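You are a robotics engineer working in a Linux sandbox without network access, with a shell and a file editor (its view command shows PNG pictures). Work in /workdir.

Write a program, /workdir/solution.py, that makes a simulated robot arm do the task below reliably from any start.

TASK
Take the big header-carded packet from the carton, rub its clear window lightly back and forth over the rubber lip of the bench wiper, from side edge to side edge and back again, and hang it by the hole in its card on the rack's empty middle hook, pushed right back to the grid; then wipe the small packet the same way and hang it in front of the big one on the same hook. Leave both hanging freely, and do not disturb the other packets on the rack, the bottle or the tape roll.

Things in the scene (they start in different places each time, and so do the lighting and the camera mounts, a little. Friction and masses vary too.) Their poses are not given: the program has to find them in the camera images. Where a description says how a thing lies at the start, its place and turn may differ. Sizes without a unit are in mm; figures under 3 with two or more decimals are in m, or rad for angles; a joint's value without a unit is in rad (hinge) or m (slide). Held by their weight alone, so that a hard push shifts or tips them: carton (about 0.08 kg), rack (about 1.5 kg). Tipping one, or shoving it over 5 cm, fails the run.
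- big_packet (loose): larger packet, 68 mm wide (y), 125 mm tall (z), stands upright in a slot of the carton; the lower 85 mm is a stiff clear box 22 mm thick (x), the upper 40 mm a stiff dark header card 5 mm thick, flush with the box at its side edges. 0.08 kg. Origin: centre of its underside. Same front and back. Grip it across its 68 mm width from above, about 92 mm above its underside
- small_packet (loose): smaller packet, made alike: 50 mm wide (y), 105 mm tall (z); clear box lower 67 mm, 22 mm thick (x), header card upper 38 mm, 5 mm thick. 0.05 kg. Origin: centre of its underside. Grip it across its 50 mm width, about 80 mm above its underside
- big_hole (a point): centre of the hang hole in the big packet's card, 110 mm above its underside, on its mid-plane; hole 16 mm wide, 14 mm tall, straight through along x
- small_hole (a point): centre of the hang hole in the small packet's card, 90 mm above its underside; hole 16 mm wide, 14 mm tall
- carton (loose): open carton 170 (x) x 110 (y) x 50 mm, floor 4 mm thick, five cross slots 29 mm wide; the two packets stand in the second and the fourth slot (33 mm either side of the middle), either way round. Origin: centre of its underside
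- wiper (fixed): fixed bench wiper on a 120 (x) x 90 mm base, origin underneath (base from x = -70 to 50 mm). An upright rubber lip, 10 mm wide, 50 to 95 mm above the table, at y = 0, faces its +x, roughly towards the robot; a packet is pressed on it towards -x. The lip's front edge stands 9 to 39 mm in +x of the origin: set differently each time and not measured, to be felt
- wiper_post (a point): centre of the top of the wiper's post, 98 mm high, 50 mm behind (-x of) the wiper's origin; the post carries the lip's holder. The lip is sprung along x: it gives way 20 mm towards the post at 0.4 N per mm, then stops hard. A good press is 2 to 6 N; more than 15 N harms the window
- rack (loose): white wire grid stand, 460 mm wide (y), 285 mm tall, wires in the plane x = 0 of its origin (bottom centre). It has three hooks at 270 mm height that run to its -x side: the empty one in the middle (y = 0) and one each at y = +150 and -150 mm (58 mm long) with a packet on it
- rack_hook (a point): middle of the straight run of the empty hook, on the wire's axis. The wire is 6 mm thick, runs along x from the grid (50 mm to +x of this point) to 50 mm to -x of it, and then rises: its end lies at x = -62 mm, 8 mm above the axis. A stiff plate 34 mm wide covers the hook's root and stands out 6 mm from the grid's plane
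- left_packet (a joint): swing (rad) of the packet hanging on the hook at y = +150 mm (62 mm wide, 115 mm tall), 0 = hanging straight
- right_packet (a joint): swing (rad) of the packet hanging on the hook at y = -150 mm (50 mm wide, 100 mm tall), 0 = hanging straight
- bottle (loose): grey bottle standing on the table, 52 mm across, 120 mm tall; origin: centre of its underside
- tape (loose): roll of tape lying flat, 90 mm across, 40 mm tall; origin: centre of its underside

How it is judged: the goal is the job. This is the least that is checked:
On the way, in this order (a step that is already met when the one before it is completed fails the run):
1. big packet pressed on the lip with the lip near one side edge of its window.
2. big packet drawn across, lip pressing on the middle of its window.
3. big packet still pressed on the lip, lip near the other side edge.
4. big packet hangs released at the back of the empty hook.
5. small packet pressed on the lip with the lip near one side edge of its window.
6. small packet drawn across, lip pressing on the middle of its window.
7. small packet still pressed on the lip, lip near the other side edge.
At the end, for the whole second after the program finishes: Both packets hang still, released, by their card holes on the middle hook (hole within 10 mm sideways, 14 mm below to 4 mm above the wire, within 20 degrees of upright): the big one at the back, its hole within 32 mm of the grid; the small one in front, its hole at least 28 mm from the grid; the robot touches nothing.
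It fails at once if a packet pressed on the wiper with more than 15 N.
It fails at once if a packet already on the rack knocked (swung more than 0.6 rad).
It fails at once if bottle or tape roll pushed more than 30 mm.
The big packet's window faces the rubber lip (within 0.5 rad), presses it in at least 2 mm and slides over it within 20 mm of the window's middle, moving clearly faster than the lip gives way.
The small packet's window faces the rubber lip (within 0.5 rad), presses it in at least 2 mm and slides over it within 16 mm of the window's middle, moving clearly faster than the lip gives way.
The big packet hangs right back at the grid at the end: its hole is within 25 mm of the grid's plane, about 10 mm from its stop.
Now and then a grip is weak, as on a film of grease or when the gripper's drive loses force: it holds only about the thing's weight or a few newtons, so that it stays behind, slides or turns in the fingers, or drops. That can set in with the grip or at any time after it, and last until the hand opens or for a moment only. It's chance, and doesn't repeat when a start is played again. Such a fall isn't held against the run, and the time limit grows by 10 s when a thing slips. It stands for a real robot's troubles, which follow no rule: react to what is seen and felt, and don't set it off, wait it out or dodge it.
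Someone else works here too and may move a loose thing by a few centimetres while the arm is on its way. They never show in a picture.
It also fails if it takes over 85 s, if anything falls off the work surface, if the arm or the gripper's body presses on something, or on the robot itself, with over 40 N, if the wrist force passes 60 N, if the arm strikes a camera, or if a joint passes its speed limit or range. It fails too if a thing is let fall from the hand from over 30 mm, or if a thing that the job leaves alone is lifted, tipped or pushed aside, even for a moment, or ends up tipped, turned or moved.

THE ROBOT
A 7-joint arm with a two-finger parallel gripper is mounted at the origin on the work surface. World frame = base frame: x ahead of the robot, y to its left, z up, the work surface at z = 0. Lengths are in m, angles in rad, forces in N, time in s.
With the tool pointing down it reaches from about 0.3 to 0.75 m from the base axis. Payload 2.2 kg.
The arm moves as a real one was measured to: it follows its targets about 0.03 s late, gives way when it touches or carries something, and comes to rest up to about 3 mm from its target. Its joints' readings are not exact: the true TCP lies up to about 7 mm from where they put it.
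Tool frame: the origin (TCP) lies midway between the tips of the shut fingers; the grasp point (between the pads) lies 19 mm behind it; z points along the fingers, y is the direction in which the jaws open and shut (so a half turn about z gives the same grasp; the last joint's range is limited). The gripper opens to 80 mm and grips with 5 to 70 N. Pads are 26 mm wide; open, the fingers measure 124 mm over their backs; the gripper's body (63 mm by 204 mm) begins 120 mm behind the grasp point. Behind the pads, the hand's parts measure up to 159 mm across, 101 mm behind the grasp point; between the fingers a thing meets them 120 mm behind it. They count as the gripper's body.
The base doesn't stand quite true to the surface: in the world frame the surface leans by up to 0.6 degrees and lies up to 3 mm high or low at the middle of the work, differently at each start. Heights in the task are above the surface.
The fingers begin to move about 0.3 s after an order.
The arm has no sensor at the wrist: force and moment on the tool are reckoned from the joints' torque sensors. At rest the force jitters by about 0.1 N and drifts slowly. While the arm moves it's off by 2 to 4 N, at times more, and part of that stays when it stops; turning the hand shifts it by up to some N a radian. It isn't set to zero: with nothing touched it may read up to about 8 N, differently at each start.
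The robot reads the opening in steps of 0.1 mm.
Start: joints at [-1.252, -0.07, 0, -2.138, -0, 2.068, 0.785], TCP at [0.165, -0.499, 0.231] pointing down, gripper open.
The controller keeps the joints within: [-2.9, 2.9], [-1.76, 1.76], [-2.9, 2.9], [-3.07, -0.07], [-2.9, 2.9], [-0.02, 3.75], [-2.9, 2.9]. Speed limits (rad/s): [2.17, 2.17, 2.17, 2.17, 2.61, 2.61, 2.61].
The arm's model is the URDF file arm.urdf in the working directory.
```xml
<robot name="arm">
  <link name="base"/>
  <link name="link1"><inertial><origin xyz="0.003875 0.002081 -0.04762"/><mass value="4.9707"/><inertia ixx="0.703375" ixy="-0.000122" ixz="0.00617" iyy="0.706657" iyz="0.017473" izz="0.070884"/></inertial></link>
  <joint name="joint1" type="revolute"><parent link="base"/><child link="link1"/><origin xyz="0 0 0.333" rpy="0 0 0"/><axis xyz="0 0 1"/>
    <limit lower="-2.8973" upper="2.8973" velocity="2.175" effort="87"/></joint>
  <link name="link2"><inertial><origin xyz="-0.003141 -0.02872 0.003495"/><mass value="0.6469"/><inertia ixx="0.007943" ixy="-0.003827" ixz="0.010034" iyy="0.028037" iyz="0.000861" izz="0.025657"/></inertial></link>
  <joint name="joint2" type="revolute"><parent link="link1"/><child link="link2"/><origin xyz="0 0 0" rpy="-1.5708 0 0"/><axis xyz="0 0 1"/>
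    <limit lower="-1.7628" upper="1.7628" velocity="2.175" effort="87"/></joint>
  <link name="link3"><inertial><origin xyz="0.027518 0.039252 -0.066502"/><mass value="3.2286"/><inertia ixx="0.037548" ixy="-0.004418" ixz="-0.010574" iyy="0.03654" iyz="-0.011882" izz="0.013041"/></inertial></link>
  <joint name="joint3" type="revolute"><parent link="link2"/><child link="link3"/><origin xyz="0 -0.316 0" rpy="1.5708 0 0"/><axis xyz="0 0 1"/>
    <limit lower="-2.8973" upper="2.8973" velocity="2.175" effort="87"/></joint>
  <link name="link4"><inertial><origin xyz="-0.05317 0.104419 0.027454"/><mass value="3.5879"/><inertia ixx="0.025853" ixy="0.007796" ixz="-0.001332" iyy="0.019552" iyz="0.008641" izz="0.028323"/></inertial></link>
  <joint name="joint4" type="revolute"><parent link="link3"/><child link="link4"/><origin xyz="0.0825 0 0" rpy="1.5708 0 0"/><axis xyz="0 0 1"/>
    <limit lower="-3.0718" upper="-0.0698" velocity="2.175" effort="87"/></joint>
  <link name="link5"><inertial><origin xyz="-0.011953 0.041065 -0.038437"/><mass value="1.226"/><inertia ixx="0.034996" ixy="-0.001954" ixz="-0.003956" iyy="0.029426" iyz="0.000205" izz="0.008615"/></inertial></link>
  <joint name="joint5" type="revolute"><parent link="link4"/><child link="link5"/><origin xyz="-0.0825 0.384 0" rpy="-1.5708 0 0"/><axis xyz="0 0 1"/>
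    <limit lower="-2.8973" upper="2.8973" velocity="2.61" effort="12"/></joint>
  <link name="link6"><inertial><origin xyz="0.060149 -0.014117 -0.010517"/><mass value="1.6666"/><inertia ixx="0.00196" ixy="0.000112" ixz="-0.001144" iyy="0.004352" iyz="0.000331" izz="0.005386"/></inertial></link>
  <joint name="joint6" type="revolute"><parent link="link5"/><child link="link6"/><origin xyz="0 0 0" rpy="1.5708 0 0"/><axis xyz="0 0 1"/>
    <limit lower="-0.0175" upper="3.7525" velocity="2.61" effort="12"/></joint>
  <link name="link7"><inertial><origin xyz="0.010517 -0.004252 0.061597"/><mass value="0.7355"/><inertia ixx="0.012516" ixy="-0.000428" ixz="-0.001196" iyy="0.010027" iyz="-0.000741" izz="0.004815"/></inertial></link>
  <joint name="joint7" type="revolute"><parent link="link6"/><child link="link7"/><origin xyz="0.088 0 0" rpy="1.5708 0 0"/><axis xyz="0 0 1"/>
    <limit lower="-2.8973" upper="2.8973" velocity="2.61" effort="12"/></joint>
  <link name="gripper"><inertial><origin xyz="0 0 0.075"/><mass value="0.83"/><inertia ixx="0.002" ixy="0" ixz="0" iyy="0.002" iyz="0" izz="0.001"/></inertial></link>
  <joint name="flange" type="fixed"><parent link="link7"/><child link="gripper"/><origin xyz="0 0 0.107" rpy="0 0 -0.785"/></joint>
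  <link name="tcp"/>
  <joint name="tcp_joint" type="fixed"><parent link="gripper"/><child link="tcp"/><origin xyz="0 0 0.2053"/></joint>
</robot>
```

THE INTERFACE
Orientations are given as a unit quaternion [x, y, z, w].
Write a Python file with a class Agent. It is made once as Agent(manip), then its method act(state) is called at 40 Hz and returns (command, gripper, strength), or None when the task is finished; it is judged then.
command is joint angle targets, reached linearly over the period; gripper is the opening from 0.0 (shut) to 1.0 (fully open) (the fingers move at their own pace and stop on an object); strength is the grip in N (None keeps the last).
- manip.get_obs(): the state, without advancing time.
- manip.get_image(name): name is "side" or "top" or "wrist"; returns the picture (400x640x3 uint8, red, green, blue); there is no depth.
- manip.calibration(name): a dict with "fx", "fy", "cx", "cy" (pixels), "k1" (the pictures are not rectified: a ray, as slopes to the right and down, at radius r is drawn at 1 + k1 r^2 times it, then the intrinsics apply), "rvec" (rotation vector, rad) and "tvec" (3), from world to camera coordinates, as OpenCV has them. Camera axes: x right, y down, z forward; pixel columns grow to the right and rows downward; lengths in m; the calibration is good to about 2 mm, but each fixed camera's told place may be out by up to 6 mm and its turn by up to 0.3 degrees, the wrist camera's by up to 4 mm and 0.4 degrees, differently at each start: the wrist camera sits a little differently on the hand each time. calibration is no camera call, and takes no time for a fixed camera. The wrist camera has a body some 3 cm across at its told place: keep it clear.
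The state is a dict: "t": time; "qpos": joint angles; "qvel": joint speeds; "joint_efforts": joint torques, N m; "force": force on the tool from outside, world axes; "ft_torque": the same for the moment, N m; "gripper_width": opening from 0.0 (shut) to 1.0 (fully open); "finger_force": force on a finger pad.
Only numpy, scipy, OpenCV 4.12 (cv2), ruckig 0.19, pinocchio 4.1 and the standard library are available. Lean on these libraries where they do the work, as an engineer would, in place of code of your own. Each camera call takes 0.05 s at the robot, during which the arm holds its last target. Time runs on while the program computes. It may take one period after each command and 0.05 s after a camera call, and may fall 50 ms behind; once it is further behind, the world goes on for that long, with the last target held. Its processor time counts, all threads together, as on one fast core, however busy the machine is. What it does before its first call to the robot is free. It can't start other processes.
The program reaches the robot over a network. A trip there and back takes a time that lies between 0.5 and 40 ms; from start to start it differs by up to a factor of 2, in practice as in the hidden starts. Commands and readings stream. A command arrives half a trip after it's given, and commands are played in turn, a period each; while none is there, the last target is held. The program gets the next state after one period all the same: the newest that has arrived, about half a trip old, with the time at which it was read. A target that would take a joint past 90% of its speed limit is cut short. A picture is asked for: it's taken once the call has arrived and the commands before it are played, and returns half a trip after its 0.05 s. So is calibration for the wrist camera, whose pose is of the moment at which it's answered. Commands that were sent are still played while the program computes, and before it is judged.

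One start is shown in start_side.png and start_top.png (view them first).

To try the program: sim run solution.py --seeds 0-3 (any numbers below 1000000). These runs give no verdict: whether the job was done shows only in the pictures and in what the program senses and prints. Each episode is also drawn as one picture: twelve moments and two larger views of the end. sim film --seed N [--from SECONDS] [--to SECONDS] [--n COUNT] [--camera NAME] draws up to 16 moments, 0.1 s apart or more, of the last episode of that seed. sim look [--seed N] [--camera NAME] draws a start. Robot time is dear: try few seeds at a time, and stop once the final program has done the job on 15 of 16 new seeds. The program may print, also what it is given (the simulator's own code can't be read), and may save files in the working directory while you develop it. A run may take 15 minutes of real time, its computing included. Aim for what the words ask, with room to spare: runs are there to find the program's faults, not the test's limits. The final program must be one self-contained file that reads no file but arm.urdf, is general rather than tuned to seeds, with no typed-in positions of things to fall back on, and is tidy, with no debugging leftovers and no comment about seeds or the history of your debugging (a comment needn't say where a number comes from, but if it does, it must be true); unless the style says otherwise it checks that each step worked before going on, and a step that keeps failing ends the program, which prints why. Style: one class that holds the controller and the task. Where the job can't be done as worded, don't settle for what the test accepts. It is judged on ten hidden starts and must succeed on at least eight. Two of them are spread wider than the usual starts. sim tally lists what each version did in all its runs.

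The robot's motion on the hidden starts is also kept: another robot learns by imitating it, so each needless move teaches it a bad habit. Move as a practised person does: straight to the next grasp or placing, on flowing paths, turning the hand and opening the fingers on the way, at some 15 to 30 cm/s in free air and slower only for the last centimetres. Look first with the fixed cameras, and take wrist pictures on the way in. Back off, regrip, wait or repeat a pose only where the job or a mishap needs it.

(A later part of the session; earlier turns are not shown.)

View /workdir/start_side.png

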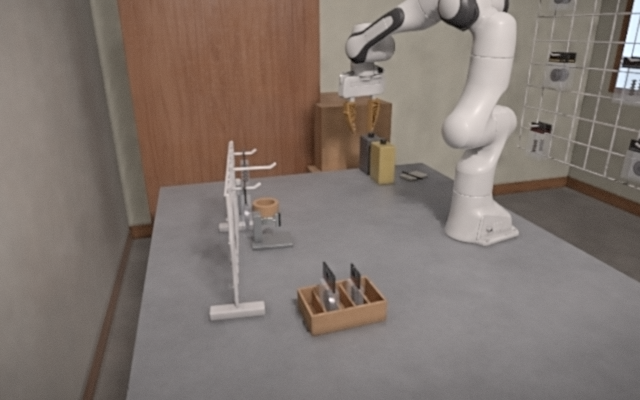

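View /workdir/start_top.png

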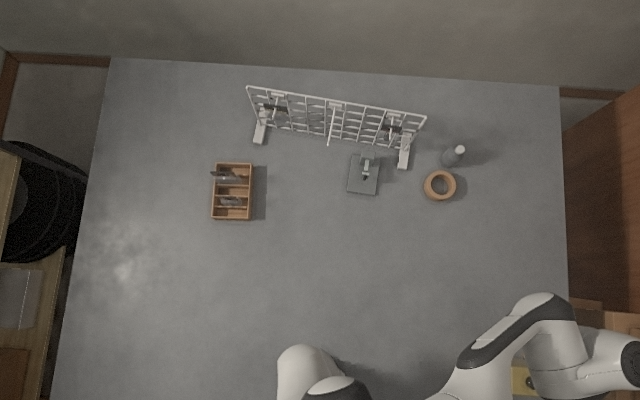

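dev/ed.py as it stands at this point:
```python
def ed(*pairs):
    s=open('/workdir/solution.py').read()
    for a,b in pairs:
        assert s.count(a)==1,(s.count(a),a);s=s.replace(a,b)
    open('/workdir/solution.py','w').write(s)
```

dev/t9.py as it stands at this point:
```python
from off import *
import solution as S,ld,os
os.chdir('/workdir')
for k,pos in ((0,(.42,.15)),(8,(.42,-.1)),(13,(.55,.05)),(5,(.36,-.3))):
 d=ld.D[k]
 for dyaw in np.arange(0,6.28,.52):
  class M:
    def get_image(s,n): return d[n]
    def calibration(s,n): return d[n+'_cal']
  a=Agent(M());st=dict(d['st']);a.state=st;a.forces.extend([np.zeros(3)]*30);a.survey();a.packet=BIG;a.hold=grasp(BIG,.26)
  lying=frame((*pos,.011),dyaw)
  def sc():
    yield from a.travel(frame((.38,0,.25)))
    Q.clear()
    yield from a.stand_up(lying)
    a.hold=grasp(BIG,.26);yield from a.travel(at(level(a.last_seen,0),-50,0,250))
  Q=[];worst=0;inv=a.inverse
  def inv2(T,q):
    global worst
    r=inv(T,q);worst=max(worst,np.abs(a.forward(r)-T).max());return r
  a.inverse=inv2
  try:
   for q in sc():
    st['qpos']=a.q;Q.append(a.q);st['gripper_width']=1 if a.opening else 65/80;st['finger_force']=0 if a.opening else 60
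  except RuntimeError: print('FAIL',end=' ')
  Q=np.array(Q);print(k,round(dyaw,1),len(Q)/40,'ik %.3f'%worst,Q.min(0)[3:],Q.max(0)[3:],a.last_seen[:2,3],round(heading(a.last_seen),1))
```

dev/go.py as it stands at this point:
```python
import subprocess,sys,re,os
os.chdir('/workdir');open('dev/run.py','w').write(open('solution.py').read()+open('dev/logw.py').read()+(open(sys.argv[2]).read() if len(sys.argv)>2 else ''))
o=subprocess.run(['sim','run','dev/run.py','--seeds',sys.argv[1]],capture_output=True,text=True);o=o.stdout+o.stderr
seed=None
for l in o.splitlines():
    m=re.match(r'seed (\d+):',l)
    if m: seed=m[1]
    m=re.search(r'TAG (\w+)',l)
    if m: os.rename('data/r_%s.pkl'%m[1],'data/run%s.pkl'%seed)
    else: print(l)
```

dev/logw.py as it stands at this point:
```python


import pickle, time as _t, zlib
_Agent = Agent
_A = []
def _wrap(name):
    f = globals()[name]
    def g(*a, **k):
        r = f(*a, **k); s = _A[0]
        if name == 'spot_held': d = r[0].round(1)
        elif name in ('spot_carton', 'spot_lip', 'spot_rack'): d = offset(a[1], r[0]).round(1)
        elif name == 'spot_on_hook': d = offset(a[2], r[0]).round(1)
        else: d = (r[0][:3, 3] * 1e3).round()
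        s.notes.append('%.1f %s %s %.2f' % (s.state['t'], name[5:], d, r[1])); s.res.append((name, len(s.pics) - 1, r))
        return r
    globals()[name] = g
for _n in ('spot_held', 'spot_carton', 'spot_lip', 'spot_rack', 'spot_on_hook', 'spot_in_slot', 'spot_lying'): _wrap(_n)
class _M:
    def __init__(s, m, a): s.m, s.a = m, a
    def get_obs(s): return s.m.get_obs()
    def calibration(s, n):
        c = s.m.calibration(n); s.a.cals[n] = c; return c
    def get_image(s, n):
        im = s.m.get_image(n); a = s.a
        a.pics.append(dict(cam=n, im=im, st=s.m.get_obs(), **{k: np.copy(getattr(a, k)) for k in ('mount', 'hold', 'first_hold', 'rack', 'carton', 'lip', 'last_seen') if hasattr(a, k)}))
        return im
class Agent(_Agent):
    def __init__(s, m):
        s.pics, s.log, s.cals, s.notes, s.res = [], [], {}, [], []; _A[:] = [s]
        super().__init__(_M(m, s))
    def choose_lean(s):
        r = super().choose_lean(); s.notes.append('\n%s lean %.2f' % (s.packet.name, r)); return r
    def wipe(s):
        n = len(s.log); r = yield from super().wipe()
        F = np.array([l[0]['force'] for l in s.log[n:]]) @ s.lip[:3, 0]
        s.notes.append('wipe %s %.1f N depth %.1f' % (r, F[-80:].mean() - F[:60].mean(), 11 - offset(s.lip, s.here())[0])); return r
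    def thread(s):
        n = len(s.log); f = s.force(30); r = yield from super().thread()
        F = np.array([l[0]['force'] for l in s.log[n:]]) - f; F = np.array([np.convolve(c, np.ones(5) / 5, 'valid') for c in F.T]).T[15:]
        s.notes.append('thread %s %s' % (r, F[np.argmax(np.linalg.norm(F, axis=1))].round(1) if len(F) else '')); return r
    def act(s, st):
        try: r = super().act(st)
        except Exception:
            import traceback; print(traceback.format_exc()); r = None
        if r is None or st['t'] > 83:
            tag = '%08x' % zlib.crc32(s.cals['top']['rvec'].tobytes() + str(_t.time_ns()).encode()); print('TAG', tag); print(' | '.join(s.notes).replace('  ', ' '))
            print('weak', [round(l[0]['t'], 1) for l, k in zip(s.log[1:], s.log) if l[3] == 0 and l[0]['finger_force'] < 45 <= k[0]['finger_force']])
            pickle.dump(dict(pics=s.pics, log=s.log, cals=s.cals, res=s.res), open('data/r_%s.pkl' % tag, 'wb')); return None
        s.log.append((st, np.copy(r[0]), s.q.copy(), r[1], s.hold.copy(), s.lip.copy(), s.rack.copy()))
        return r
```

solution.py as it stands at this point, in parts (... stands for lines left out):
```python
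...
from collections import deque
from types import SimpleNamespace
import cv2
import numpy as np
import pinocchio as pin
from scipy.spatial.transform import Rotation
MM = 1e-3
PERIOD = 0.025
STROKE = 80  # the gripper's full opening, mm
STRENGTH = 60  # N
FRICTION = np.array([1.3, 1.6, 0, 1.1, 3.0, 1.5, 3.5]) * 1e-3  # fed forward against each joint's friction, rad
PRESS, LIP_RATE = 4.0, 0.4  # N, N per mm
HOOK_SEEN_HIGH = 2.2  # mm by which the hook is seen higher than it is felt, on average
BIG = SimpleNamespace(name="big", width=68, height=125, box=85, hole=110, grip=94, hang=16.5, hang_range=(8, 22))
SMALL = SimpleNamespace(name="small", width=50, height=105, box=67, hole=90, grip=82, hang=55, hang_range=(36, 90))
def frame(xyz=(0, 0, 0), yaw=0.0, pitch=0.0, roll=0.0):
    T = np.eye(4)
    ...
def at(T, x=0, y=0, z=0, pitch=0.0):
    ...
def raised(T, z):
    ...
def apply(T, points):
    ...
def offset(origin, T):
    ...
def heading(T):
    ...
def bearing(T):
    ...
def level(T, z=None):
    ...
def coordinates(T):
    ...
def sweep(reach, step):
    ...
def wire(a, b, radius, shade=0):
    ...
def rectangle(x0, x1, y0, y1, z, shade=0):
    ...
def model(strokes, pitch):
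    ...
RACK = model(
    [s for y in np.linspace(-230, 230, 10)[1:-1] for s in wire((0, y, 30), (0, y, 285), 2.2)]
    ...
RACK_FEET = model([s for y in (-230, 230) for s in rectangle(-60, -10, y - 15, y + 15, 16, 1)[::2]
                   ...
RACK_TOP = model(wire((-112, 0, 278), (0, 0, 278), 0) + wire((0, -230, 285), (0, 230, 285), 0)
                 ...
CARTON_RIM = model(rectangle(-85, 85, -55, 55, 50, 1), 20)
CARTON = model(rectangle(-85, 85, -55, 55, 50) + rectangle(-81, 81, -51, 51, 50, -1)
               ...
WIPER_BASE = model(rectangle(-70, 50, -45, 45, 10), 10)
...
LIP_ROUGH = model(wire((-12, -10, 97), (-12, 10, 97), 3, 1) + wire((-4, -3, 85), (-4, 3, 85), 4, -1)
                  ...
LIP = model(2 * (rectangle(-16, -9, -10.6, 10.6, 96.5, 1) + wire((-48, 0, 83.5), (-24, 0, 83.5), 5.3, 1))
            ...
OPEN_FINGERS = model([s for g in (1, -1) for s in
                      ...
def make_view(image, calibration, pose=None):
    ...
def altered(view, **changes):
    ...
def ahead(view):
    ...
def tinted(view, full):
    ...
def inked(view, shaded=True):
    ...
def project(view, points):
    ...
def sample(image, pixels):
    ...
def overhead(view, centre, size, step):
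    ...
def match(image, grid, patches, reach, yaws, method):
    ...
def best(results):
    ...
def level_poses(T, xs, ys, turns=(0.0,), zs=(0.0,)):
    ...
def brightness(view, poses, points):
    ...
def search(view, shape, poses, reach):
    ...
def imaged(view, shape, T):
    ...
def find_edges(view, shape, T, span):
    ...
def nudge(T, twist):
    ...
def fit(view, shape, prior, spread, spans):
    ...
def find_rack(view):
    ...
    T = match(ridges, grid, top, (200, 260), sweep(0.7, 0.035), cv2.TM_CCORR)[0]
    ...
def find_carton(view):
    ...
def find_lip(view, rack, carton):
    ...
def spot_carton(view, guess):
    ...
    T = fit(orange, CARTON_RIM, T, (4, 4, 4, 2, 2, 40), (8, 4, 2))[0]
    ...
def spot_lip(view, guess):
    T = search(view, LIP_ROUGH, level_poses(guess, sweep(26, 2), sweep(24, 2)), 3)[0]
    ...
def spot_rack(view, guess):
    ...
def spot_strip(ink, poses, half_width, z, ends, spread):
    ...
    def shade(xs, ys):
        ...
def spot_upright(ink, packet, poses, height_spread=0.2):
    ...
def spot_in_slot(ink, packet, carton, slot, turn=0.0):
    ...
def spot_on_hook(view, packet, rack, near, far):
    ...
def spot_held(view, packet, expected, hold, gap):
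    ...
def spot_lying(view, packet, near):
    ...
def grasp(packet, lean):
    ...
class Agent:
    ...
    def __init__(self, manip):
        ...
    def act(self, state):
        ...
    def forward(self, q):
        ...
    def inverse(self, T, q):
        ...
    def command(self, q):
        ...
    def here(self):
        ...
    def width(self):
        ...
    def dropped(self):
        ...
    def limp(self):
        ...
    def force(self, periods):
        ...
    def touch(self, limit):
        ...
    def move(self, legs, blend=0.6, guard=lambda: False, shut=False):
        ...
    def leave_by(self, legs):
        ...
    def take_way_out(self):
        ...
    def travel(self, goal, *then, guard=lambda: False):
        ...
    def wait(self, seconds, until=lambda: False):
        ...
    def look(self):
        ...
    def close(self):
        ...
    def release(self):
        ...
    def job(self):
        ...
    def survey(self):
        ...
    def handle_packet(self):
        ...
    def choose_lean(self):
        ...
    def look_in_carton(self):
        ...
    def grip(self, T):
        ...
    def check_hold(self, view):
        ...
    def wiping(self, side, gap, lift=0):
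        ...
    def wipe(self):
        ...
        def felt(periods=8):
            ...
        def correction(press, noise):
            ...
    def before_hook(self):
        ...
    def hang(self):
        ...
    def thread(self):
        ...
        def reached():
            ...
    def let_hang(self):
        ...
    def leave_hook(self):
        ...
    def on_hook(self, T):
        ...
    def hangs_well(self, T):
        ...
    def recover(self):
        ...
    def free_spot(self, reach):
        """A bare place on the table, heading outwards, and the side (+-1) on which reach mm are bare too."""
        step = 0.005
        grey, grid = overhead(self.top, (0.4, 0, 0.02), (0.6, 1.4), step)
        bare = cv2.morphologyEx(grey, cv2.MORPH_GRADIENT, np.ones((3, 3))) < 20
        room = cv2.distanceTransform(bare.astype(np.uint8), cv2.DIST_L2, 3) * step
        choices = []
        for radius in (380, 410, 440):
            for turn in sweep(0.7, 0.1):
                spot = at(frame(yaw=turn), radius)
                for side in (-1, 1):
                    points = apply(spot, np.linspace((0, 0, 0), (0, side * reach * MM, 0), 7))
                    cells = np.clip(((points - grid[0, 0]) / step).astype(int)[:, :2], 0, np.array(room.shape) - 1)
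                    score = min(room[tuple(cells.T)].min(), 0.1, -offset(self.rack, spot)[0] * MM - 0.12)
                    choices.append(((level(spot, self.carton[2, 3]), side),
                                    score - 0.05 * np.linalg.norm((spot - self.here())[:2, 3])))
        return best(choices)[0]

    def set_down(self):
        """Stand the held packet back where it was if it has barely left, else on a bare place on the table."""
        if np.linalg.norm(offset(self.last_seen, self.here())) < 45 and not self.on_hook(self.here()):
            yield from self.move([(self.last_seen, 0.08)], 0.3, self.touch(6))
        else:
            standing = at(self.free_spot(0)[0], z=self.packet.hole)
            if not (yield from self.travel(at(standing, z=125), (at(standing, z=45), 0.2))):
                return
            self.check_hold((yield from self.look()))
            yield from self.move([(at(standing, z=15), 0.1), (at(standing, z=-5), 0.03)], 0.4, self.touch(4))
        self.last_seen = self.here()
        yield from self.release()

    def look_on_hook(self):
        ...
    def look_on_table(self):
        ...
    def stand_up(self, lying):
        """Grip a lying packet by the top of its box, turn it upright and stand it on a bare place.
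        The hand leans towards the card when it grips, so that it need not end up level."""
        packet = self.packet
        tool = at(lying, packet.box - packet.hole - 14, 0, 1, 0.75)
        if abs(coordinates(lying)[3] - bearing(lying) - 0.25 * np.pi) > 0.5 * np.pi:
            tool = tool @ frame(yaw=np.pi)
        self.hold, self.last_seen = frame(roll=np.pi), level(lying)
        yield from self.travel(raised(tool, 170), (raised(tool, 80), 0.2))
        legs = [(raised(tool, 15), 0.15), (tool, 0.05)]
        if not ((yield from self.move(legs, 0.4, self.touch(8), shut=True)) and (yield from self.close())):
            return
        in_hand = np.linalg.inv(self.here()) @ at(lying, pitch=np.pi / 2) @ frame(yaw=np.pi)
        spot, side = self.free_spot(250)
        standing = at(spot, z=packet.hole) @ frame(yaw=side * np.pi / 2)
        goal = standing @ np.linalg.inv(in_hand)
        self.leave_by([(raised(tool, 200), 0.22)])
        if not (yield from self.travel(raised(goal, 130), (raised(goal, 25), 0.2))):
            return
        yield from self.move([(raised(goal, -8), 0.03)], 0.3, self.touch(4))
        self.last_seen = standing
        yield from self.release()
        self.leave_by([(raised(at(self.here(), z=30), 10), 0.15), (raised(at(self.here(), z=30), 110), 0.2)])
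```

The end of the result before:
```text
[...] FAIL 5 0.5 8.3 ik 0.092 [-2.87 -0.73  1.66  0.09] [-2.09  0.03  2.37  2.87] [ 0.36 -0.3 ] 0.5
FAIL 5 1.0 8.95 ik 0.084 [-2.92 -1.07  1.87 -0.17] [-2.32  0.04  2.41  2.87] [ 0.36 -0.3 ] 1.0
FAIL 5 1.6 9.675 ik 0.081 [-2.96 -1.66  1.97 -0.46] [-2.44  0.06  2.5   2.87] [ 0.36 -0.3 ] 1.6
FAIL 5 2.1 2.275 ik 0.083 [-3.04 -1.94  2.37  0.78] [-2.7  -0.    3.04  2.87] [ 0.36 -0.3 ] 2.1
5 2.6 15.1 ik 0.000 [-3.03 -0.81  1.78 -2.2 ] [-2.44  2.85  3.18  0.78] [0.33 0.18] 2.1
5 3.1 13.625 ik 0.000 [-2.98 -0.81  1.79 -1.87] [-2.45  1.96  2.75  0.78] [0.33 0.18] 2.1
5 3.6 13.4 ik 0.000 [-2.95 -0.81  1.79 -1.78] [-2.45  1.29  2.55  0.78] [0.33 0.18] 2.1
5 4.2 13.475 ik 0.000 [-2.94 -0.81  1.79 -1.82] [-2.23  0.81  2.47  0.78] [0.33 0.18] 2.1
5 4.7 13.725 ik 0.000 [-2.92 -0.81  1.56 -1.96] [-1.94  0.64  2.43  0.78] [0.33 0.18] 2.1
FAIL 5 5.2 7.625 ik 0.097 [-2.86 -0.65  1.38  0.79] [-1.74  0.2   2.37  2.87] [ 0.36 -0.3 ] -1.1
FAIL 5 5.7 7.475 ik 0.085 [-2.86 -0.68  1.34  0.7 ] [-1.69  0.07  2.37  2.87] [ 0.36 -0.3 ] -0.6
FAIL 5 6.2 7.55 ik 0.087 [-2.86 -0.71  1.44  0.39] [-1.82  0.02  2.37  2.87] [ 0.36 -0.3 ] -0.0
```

```bash
cd /workdir/dev; cat > e2.py <<'E'
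from ed import ed
ed(('''        tool = at(lying, packet.box - packet.hole - 14, 0, 1, 0.75)
        if abs(coordinates(lying)[3] - bearing(lying) - 0.25 * np.pi) > 0.5 * np.pi:
            tool = tool @ frame(yaw=np.pi)
''','''        forwards = abs(coordinates(lying)[3] - bearing(lying) - 0.25 * np.pi) < 0.5 * np.pi
        lean, turn, side = (0.75, 0, -1) if forwards else (0.45, np.pi, 1)
        tool = at(lying, packet.box - packet.hole - 14, 0, 13 * np.sin(lean) - 8, lean) @ frame(yaw=turn)
'''),
('''        spot, side = self.free_spot(250)
        standing = at(spot, z=packet.hole) @ frame(yaw=side * np.pi / 2)
''','''        standing = at(self.free_spot(250 * side), z=packet.hole) @ frame(yaw=-side * np.pi / 2)
'''),
('''heading outwards, and the side (+-1) on which reach mm are bare too."""''','''heading outwards, with reach mm to its left bare too."""'''),
('''                for side in (-1, 1):
                    points = apply(spot, np.linspace((0, 0, 0), (0, side * reach * MM, 0), 7))
                    cells = np.clip(((points - grid[0, 0]) / step).astype(int)[:, :2], 0, np.array(room.shape) - 1)
                    score = min(room[tuple(cells.T)].min(), 0.1, -offset(self.rack, spot)[0] * MM - 0.12)
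                    choices.append(((level(spot, self.carton[2, 3]), side),
                                    score - 0.05 * np.linalg.norm((spot - self.here())[:2, 3])))
''','''                points = apply(spot, np.linspace((0, 0, 0), (0, reach * MM, 0), 7))
                cells = np.clip(((points - grid[0, 0]) / step).astype(int)[:, :2], 0, np.array(room.shape) - 1)
                score = min(room[tuple(cells.T)].min(), 0.1, -offset(self.rack, spot)[0] * MM - 0.12)
                choices.append((level(spot, self.carton[2, 3]), score - 0.05 * np.linalg.norm((spot - self.here())[:2, 3])))
'''),
('self.free_spot(0)[0]','self.free_spot(0)'))
E
python3 e2.py; python3 t9.py
```

```text
FAIL 0 0.0 8.0 ik 0.094 [-2.86 -0.65  1.4   0.78] [-1.82  0.2   2.37  2.87] [0.42 0.15] 0.0
FAIL 0 0.5 8.45 ik 0.094 [-2.86 -0.69  1.37  0.68] [-1.79  0.08  2.37  2.87] [0.42 0.15] 0.5
FAIL 0 1.0 9.075 ik 0.094 [-2.86 -0.71  1.47  0.38] [-1.92  0.02  2.37  2.87] [0.42 0.15] 1.0
FAIL 0 1.6 9.825 ik 0.097 [-2.86 -0.73  1.66  0.11] [-2.13  0.03  2.37  2.87] [0.42 0.15] 1.6
FAIL 0 2.1 10.65 ik 0.090 [-2.9  -1.08  1.83 -0.15] [-2.27  0.04  2.39  2.87] [0.42 0.15] 2.1
FAIL 0 2.6 11.525 ik 0.091 [-2.94 -1.68  1.95 -0.45] [-2.37  0.05  2.5   2.87] [0.42 0.15] 2.6
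0 3.1 12.95 ik 0.002 [-2.87 -1.88  1.58  0.78] [-2.23  0.86  3.05  2.87] [0.31 0.21] -1.0
0 3.6 13.85 ik 0.000 [-2.87 -0.28  1.57 -1.44] [-2.15  2.23  3.17  2.79] [0.31 0.21] -1.0
0 4.2 13.6 ik 0.000 [-2.88 -0.28  1.55 -1.29] [-2.09  1.52  2.89  2.79] [0.31 0.21] -1.0
0 4.7 14.45 ik 0.000 [-2.88 -0.28  1.53 -1.43] [-2.04  1.05  2.65  2.79] [0.31 0.21] -1.0
0 5.2 15.35 ik 0.000 [-2.88 -0.28  1.49 -1.63] [-2.01  0.86  2.42  2.79] [0.31 0.21] -1.0
0 5.7 16.275 ik 0.000 [-2.88 -0.28  1.46 -1.87] [-1.98  0.86  2.39  2.79] [0.31 0.21] -1.0
FAIL 0 6.2 7.975 ik 0.097 [-2.86 -0.65  1.41  0.78] [-1.83  0.22  2.37  2.87] [0.42 0.15] -0.0
FAIL 8 0.0 7.875 ik 0.084 [-2.86 -0.69  1.39  0.65] [-1.85  0.07  2.37  2.87] [ 0.42 -0.1 ] 0.0
FAIL 8 0.5 8.3 ik 0.091 [-2.86 -0.72  1.5   0.35] [-1.98  0.02  2.37  2.87] [ 0.42 -0.1 ] 0.5
FAIL 8 1.0 8.9 ik 0.089 [-2.86 -0.74  1.69  0.09] [-2.15  0.03  2.38  2.87] [ 0.42 -0.1 ] 1.0
FAIL 8 1.6 9.625 ik 0.086 [-2.87 -1.14  1.86 -0.18] [-2.26  0.04  2.44  2.87] [ 0.42 -0.1 ] 1.6
FAIL 8 2.1 10.45 ik 0.087 [-2.9  -1.77  1.98 -0.49] [-2.33  0.06  2.53  2.87] [ 0.42 -0.1 ] 2.1
8 2.6 13.425 ik 0.076 [-2.88 -2.02  1.58  0.78] [-2.15  0.9   3.08  2.87] [ 0.34 -0.28] -2.3
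8 3.1 14.025 ik 0.000 [-2.88 -0.28  1.57 -1.46] [-2.05  2.19  3.14  2.76] [ 0.34 -0.28] -2.3
8 3.6 13.95 ik 0.000 [-2.87 -0.28  1.54 -1.34] [-1.99  1.5   2.86  2.76] [ 0.34 -0.28] -2.3
8 4.2 14.525 ik 0.000 [-2.87 -0.28  1.52 -1.47] [-2.02  1.03  2.63  2.77] [ 0.31 -0.26] -2.3
8 4.7 15.45 ik 0.000 [-2.87 -0.28  1.48 -1.67] [-1.98  0.88  2.42  2.77] [ 0.31 -0.26] -2.3
8 5.2 16.425 ik 0.000 [-2.87 -0.28  1.44 -1.91] [-1.94  0.88  2.39  2.77] [ 0.31 -0.26] -2.3
FAIL 8 5.7 7.675 ik 0.100 [-2.86 -0.65  1.41  0.78] [-1.88  0.19  2.37  2.87] [ 0.42 -0.1 ] -0.6
FAIL 8 6.2 7.85 ik 0.085 [-2.86 -0.69  1.39  0.67] [-1.85  0.08  2.37  2.87] [ 0.42 -0.1 ] -0.0
FAIL 13 0.0 8.175 ik 0.087 [-2.86 -0.66  1.16  0.79] [-1.2   0.14  2.37  2.87] [0.55 0.05] 0.0
FAIL 13 0.5 8.55 ik 0.097 [-2.86 -0.7   1.23  0.48] [-1.3   0.05  2.37  2.87] [0.55 0.05] 0.5
FAIL 13 1.0 9.175 ik 0.082 [-2.86 -0.72  1.46  0.16] [-1.61  0.02  2.37  2.87] [0.55 0.05] 1.0
FAIL 13 1.6 9.95 ik 0.090 [-2.86 -0.81  1.73 -0.09] [-1.96  0.04  2.42  2.87] [0.55 0.05] 1.6
FAIL 13 2.1 10.875 ik 0.100 [-2.86 -1.26  1.89 -0.33] [-2.19  0.05  2.47  2.87] [0.55 0.05] 2.1
13 2.6 13.875 ik 0.000 [-2.86 -1.22  1.58  0.79] [-2.23  0.86  2.88  2.79] [ 0.31 -0.21] -2.2
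13 3.1 14.325 ik 0.000 [-2.87 -1.43  1.58  0.79] [-2.15  0.86  3.17  2.79] [ 0.31 -0.21] -2.2
13 3.6 14.375 ik 0.000 [-2.87 -0.28  1.57 -0.84] [-2.1   1.35  3.01  2.79] [ 0.31 -0.21] -2.2
13 4.2 15.025 ik 0.000 [-2.86 -0.28  1.56 -1.11] [-2.06  1.04  2.72  2.79] [ 0.31 -0.21] -2.2
13 4.7 15.75 ik 0.000 [-2.86 -0.28  1.53 -1.37] [-2.02  0.86  2.49  2.79] [ 0.31 -0.21] -2.2
13 5.2 16.525 ik 0.000 [-2.86 -0.28  1.49 -1.64] [-1.95  0.86  2.45  2.79] [ 0.31 -0.21] -2.2
FAIL 13 5.7 7.95 ik 0.093 [-2.86 -0.62  1.33  0.79] [-1.42  0.34  2.37  2.87] [0.55 0.05] -0.6
FAIL 13 6.2 8.15 ik 0.086 [-2.86 -0.66  1.17  0.79] [-1.21  0.15  2.37  2.87] [0.55 0.05] -0.0
FAIL 5 0.0 8.1 ik 0.094 [-2.86 -0.72  1.45  0.37] [-1.82  0.02  2.37  2.87] [ 0.36 -0.3 ] 0.0
FAIL 5 0.5 8.525 ik 0.084 [-2.86 -0.74  1.65  0.09] [-2.03  0.03  2.39  2.87] [ 0.36 -0.3 ] 0.5
FAIL 5 1.0 9.15 ik 0.092 [-2.86 -1.07  1.84 -0.17] [-2.16  0.04  2.45  2.87] [ 0.36 -0.3 ] 1.0
FAIL 5 1.6 9.875 ik 0.079 [-2.88 -1.66  1.96 -0.46] [-2.25  0.06  2.5   2.87] [ 0.36 -0.3 ] 1.6
5 2.1 13.3 ik 0.000 [-2.91 -1.78  1.58  0.79] [-2.3   0.86  3.04  2.79] [0.33 0.18] -1.1
5 2.6 13.95 ik 0.000 [-2.9  -0.28  1.57 -1.28] [-2.23  2.08  3.16  2.79] [0.33 0.18] -1.1
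5 3.1 13.15 ik 0.000 [-2.89 -0.28  1.55 -1.23] [-2.17  1.46  2.89  2.79] [0.33 0.18] -1.1
5 3.6 13.425 ik 0.000 [-2.88 -0.28  1.53 -1.39] [-2.11  1.02  2.64  2.79] [0.33 0.18] -1.1
5 4.2 14.2 ik 0.000 [-2.88 -0.28  1.49 -1.6 ] [-2.06  0.86  2.41  2.79] [0.33 0.18] -1.1
5 4.7 14.925 ik 0.000 [-2.88 -0.28  1.46 -1.86] [-2.01  0.86  2.39  2.79] [0.33 0.18] -1.1
FAIL 5 5.2 7.825 ik 0.099 [-2.86 -0.66  1.38  0.79] [-1.73  0.21  2.37  2.87] [ 0.36 -0.3 ] -1.1
FAIL 5 5.7 7.85 ik 0.089 [-2.86 -0.69  1.33  0.7 ] [-1.68  0.09  2.37  2.87] [ 0.36 -0.3 ] -0.6
FAIL 5 6.2 8.075 ik 0.097 [-2.86 -0.72  1.43  0.39] [-1.81  0.02  2.37  2.87] [ 0.36 -0.3 ] -0.0
```

```bash
cd /workdir/dev; python3 -c "
from ed import ed
ed(('frame(yaw=-side * np.pi / 2)','frame(yaw=side * np.pi / 2)'))"; python3 t9.py
```

```text
0 0.0 15.525 ik 0.087 [-3.04 -0.48  1.39 -1.87] [-1.82  0.92  2.77  2.79] [ 0.31 -0.21] -2.2
0 0.5 15.45 ik 0.087 [-3.04 -0.48  1.38 -1.87] [-1.8   0.92  2.77  2.79] [ 0.31 -0.21] -2.2
0 1.0 15.625 ik 0.087 [-3.04 -0.48  1.5  -1.87] [-1.94  0.92  2.77  2.79] [ 0.31 -0.21] -2.2
0 1.6 16.025 ik 0.087 [-3.04 -0.67  1.71 -1.87] [-2.17  0.92  2.77  2.79] [ 0.31 -0.21] -2.2
0 2.1 16.6 ik 0.087 [-3.04 -1.08  1.8  -1.87] [-2.31  0.92  2.77  2.79] [ 0.31 -0.21] -2.2
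0 2.6 17.275 ik 0.087 [-3.04 -1.68  1.79 -1.87] [-2.39  0.92  2.77  2.79] [ 0.31 -0.21] -2.2
0 3.1 13.6 ik 0.002 [-2.87 -1.88  1.57 -1.22] [-2.14  0.28  3.05  2.87] [0.31 0.21] 2.2
0 3.6 13.975 ik 0.000 [-2.87 -0.86  1.58 -1.44] [-2.2   2.23  3.17  0.78] [0.31 0.21] 2.2
0 4.2 13.15 ik 0.000 [-2.88 -0.86  1.58 -1.29] [-2.29  1.52  2.89  0.78] [0.31 0.21] 2.2
0 4.7 13.5 ik 0.000 [-2.88 -0.86  1.59 -1.43] [-2.31  1.05  2.65  0.78] [0.31 0.21] 2.2
0 5.2 13.925 ik 0.000 [-2.88 -0.86  1.59 -1.63] [-2.31  0.69  2.42  0.78] [0.31 0.21] 2.2
0 5.7 14.475 ik 0.000 [-2.88 -0.86  1.59 -1.87] [-2.24  0.46  2.39  0.78] [0.31 0.21] 2.2
0 6.2 15.525 ik 0.087 [-3.04 -0.48  1.4  -1.87] [-1.83  0.92  2.77  2.79] [ 0.31 -0.21] -2.2
8 0.0 15.65 ik 0.087 [-3.04 -0.48  1.4  -1.87] [-1.86  0.92  2.77  2.79] [ 0.36 -0.11] -1.9
8 0.5 15.525 ik 0.087 [-3.04 -0.48  1.53 -1.87] [-2.01  0.92  2.77  2.79] [ 0.36 -0.11] -1.9
8 1.0 15.65 ik 0.087 [-3.04 -0.71  1.74 -1.87] [-2.24  0.92  2.77  2.79] [ 0.36 -0.11] -1.9
8 1.6 15.975 ik 0.087 [-3.04 -1.14  1.8  -1.87] [-2.37  0.92  2.77  2.79] [ 0.36 -0.11] -1.9
8 2.1 16.475 ik 0.087 [-3.04 -1.77  1.79 -1.87] [-2.42  0.92  2.77  2.79] [ 0.36 -0.11] -1.9
8 2.6 13.475 ik 0.076 [-2.88 -2.02  1.56 -1.19] [-1.99  0.28  3.08  2.87] [ 0.34 -0.28] 0.9
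8 3.1 13.325 ik 0.000 [-2.88 -0.9   1.58 -1.46] [-2.11  2.19  3.14  0.78] [ 0.34 -0.28] 0.9
8 3.6 12.75 ik 0.000 [-2.87 -0.9   1.59 -1.34] [-2.15  1.5   2.86  0.78] [ 0.34 -0.28] 0.9
8 4.2 12.925 ik 0.000 [-2.87 -0.88  1.59 -1.47] [-2.23  1.03  2.63  0.78] [ 0.31 -0.26] 0.9
8 4.7 13.5 ik 0.000 [-2.87 -0.88  1.59 -1.67] [-2.23  0.67  2.42  0.78] [ 0.31 -0.26] 0.9
8 5.2 14.2 ik 0.000 [-2.87 -0.88  1.59 -1.91] [-2.23  0.45  2.39  0.78] [ 0.31 -0.26] 0.9
8 5.7 16.025 ik 0.087 [-3.04 -0.48  1.4  -1.87] [-1.87  0.92  2.77  2.79] [ 0.36 -0.11] -1.9
8 6.2 15.65 ik 0.087 [-3.04 -0.48  1.39 -1.87] [-1.85  0.92  2.77  2.79] [ 0.36 -0.11] -1.9
13 0.0 15.775 ik 0.087 [-3.04 -0.48  1.16 -1.87] [-1.2   0.92  2.77  2.79] [ 0.33 -0.18] -2.1
13 0.5 15.675 ik 0.087 [-3.04 -0.48  1.24 -1.87] [-1.3   0.92  2.77  2.79] [ 0.33 -0.18] -2.1
13 1.0 15.9 ik 0.087 [-3.04 -0.49  1.49 -1.87] [-1.61  0.92  2.77  2.79] [ 0.33 -0.18] -2.1
13 1.6 16.35 ik 0.087 [-3.04 -0.81  1.8  -1.87] [-1.96  0.92  2.77  2.79] [ 0.33 -0.18] -2.1
13 2.1 17.025 ik 0.087 [-3.04 -1.26  1.8  -1.87] [-2.23  0.92  2.77  2.79] [ 0.33 -0.18] -2.1
13 2.6 13.825 ik 0.000 [-2.86 -1.22  1.55 -1.22] [-2.01  0.28  2.88  2.53] [ 0.31 -0.21] 1.0
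13 3.1 13.775 ik 0.000 [-2.87 -1.43  1.56 -1.22] [-2.07  0.28  3.17  2.16] [ 0.31 -0.21] 1.0
13 3.6 13.375 ik 0.000 [-2.87 -0.86  1.58 -1.22] [-2.16  1.35  3.01  0.78] [ 0.31 -0.21] 1.0
13 4.2 13.6 ik 0.000 [-2.86 -0.86  1.58 -1.22] [-2.26  1.04  2.72  0.78] [ 0.31 -0.21] 1.0
13 4.7 14.0 ik 0.000 [-2.86 -0.86  1.59 -1.37] [-2.15  0.75  2.49  0.78] [ 0.31 -0.21] 1.0
13 5.2 14.475 ik 0.000 [-2.86 -0.86  1.59 -1.64] [-1.95  0.49  2.45  0.78] [ 0.31 -0.21] 1.0
13 5.7 16.175 ik 0.087 [-3.04 -0.48  1.32 -1.87] [-1.42  0.92  2.77  2.79] [ 0.33 -0.18] -2.1
13 6.2 15.8 ik 0.087 [-3.04 -0.48  1.17 -1.87] [-1.21  0.92  2.77  2.79] [ 0.33 -0.18] -2.1
5 0.0 15.525 ik 0.087 [-3.04 -0.48  1.47 -1.87] [-1.84  0.92  2.77  2.79] [ 0.31 -0.21] -2.2
5 0.5 15.45 ik 0.087 [-3.04 -0.66  1.7  -1.87] [-2.1   0.92  2.77  2.79] [ 0.31 -0.21] -2.2
5 1.0 15.625 ik 0.087 [-3.04 -1.07  1.8  -1.87] [-2.35  0.92  2.77  2.79] [ 0.31 -0.21] -2.2
5 1.6 16.025 ik 0.087 [-3.04 -1.66  1.79 -1.87] [-2.42  0.92  2.77  2.79] [ 0.31 -0.21] -2.2
5 2.1 14.825 ik 0.000 [-2.91 -1.78  1.56 -1.22] [-2.25  0.28  3.04  2.77] [0.33 0.18] 2.1
5 2.6 15.0 ik 0.000 [-2.9  -0.86  1.57 -1.28] [-2.31  2.08  3.16  0.78] [0.33 0.18] 2.1
5 3.1 13.7 ik 0.000 [-2.89 -0.86  1.58 -1.23] [-2.31  1.46  2.89  0.78] [0.33 0.18] 2.1
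5 3.6 13.425 ik 0.000 [-2.88 -0.86  1.59 -1.39] [-2.31  1.02  2.64  0.78] [0.33 0.18] 2.1
5 4.2 13.65 ik 0.000 [-2.88 -0.86  1.59 -1.6 ] [-2.31  0.68  2.41  0.78] [0.33 0.18] 2.1
5 4.7 13.875 ik 0.000 [-2.88 -0.86  1.59 -1.86] [-2.17  0.46  2.39  0.78] [0.33 0.18] 2.1
5 5.2 16.4 ik 0.087 [-3.04 -0.48  1.36 -1.87] [-1.72  0.92  2.77  2.79] [ 0.31 -0.21] -2.2
5 5.7 15.875 ik 0.087 [-3.04 -0.48  1.34 -1.87] [-1.68  0.92  2.77  2.79] [ 0.31 -0.21] -2.2
5 6.2 15.525 ik 0.087 [-3.04 -0.48  1.45 -1.87] [-1.82  0.92  2.77  2.79] [ 0.31 -0.21] -2.2
```

```bash
cd /workdir/dev; python3 -c "
from ed import ed
ed(('frame(yaw=side * np.pi / 2)','frame(yaw=np.pi / 2)'),('at(lying, pitch=np.pi / 2) @ frame(yaw=np.pi)','at(lying, pitch=np.pi / 2) @ frame(yaw=turn)'),('bearing(lying) - 0.25 * np.pi) < 0.5 * np.pi','bearing(lying) - 1) < np.pi / 2'))"; python3 t9.py | cut -c1-100 | awk '$5>0.002 || /FAIL/'; python3 t9.py | cut -d' ' -f3 | sort -n | sed -n '1p;$p'
```

```text
8 2.6 13.475 ik 0.076 [-2.88 -2.02  1.56 -1.19] [-1.99  0.28  3.08  2.87] [ 0.34 -0.28] 0.9
12.275
15.075
```

```bash
cd /workdir/dev; cat > inj.tpl <<'E'

_A2 = Agent
class Agent(_A2):
    phase = None; t0 = None; done = False
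    def wipe(s):
        s.phase = ('wipe', s.packet.name, s.state['t']); return (yield from super().wipe())
    def hang(s):
        s.phase = ('hang', s.packet.name, s.state['t']); return (yield from super().hang())
    def thread(s):
        s.phase = ('thread', s.packet.name, s.state['t']); return (yield from super().thread())
    def act(s, st):
        r = super().act(st)
        if r is None: return r
        q, g, f = r
        if not hasattr(s, 'plan'): s.plan = PLAN
        if s.plan and s.t0 is None and s.phase and s.phase[:2] == s.plan[0][:2] and st['t'] >= s.phase[2] + s.plan[0][2]: s.t0 = st['t']; print('inject', s.plan[0], round(st['t'], 1))
        if s.t0 is not None:
            kind = s.plan[0][3]
            if kind == 'weak': f = 5
            if kind == 'drop' and st['t'] < s.t0 + 0.15: g = 1.0
            if s.opening == 1: s.t0 = None; s.plan = s.plan[1:]
        return q, g, f
E
cat > inj.sh <<'E'
cd /workdir/dev; sed "s/PLAN/$2/" inj.tpl > inject.py; python3 go.py $1 dev/inject.py
E
sed -i "s/'spot_in_slot', 'spot_lying')/'spot_in_slot', 'spot_lying', 'spot_upright')/; s/s.notes.append('%.1f %s/(name == 'spot_upright' and len(a) + len(k) < 4) or s.notes.append('%.1f %s/" logw.py
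bash inj.sh 24 "[('wipe','big',0,'weak'),('hang','small',0.6,'weak')]"; bash inj.sh 25 "[('wipe','big',0.7,'drop'),('thread','small',1.0,'drop')]"
```

```text
seed 24: ran (12.16 s, 0.45 s of it while the program computed)
  peaks (forces smoothed over 0.04 s; joint_speed as a share of its limit): {'wrist_N': 2.0, 'joint_speed': 0.59}
  printed:
    inject ('wipe', 'big', 0, 'weak') 5.9
    6.0 s: setting the big packet down to grip it afresh.
    Stopped: the big packet is nowhere to be seen.
    
    big lean 0.26 | 4.2 carton [ 9.5 -5.6 6.3] 0.80 | 4.2 in_slot [340. 328. 120.] -0.03 | 4.2 in_slot [399. 301. 120.] 0.01 | wipe False 0.0 N depth -67.1 | 
    big lean 0.26 | 8.3 carton [0.4 0.3 0.3] 0.85 | 8.3 in_slot [307. 311. 121.] 0.00 | 8.3 in_slot [340. 335. 121.] -0.02 | 8.3 in_slot [366. 305. 121.] 0.00 | 8.3 in_slot [406. 326. 121.] 0.00 | 8.3 in_slot [431. 307. 121.] -0.01 | 9.3 upright [402. 298. 117.] 0.03 | 9.3 lying [406. 241. 71.] 0.43 | 10.7 upright [412. 304. 117.] 0.00 | 10.7 lying [406. 239. 69.] 0.42
    weak [5.9]
seed 24 drawn, picture: /workdir/pics/film_84_24.png
1 run
seed 25: ran (10.08 s, 0.38 s of it while the program computed)
  peaks (forces smoothed over 0.04 s; joint_speed as a share of its limit): {'wrist_N': 3.32, 'joint_speed': 0.55}
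  printed:
    inject ('wipe', 'big', 0.7, 'drop') 4.4
    5.0 s: setting the big packet down to grip it afresh.
    5.2 s: the big packet slipped out of the fingers.
    Stopped: the big packet is nowhere to be seen.
    
    big lean 0.26 | 2.3 carton [ 5.5 -8.6 4.4] 0.84 | 2.3 in_slot [ 491. -437. 118.] 0.83 | 2.3 in_slot [ 564. -437. 119.] -0.00 | wipe False 0.0 N depth -131.2 | 
    big lean 0.26 | 7.1 upright [ 479. -359. 115.] -0.05 | 7.1 lying [ 446. -387.  46.] 0.43 | 8.7 upright [ 507. -362. 115.] -0.16 | 8.7 lying [ 578. -433.  9.] 0.46
    weak [4.8]
seed 25 drawn, picture: /workdir/pics/film_85_25.png
1 run
```

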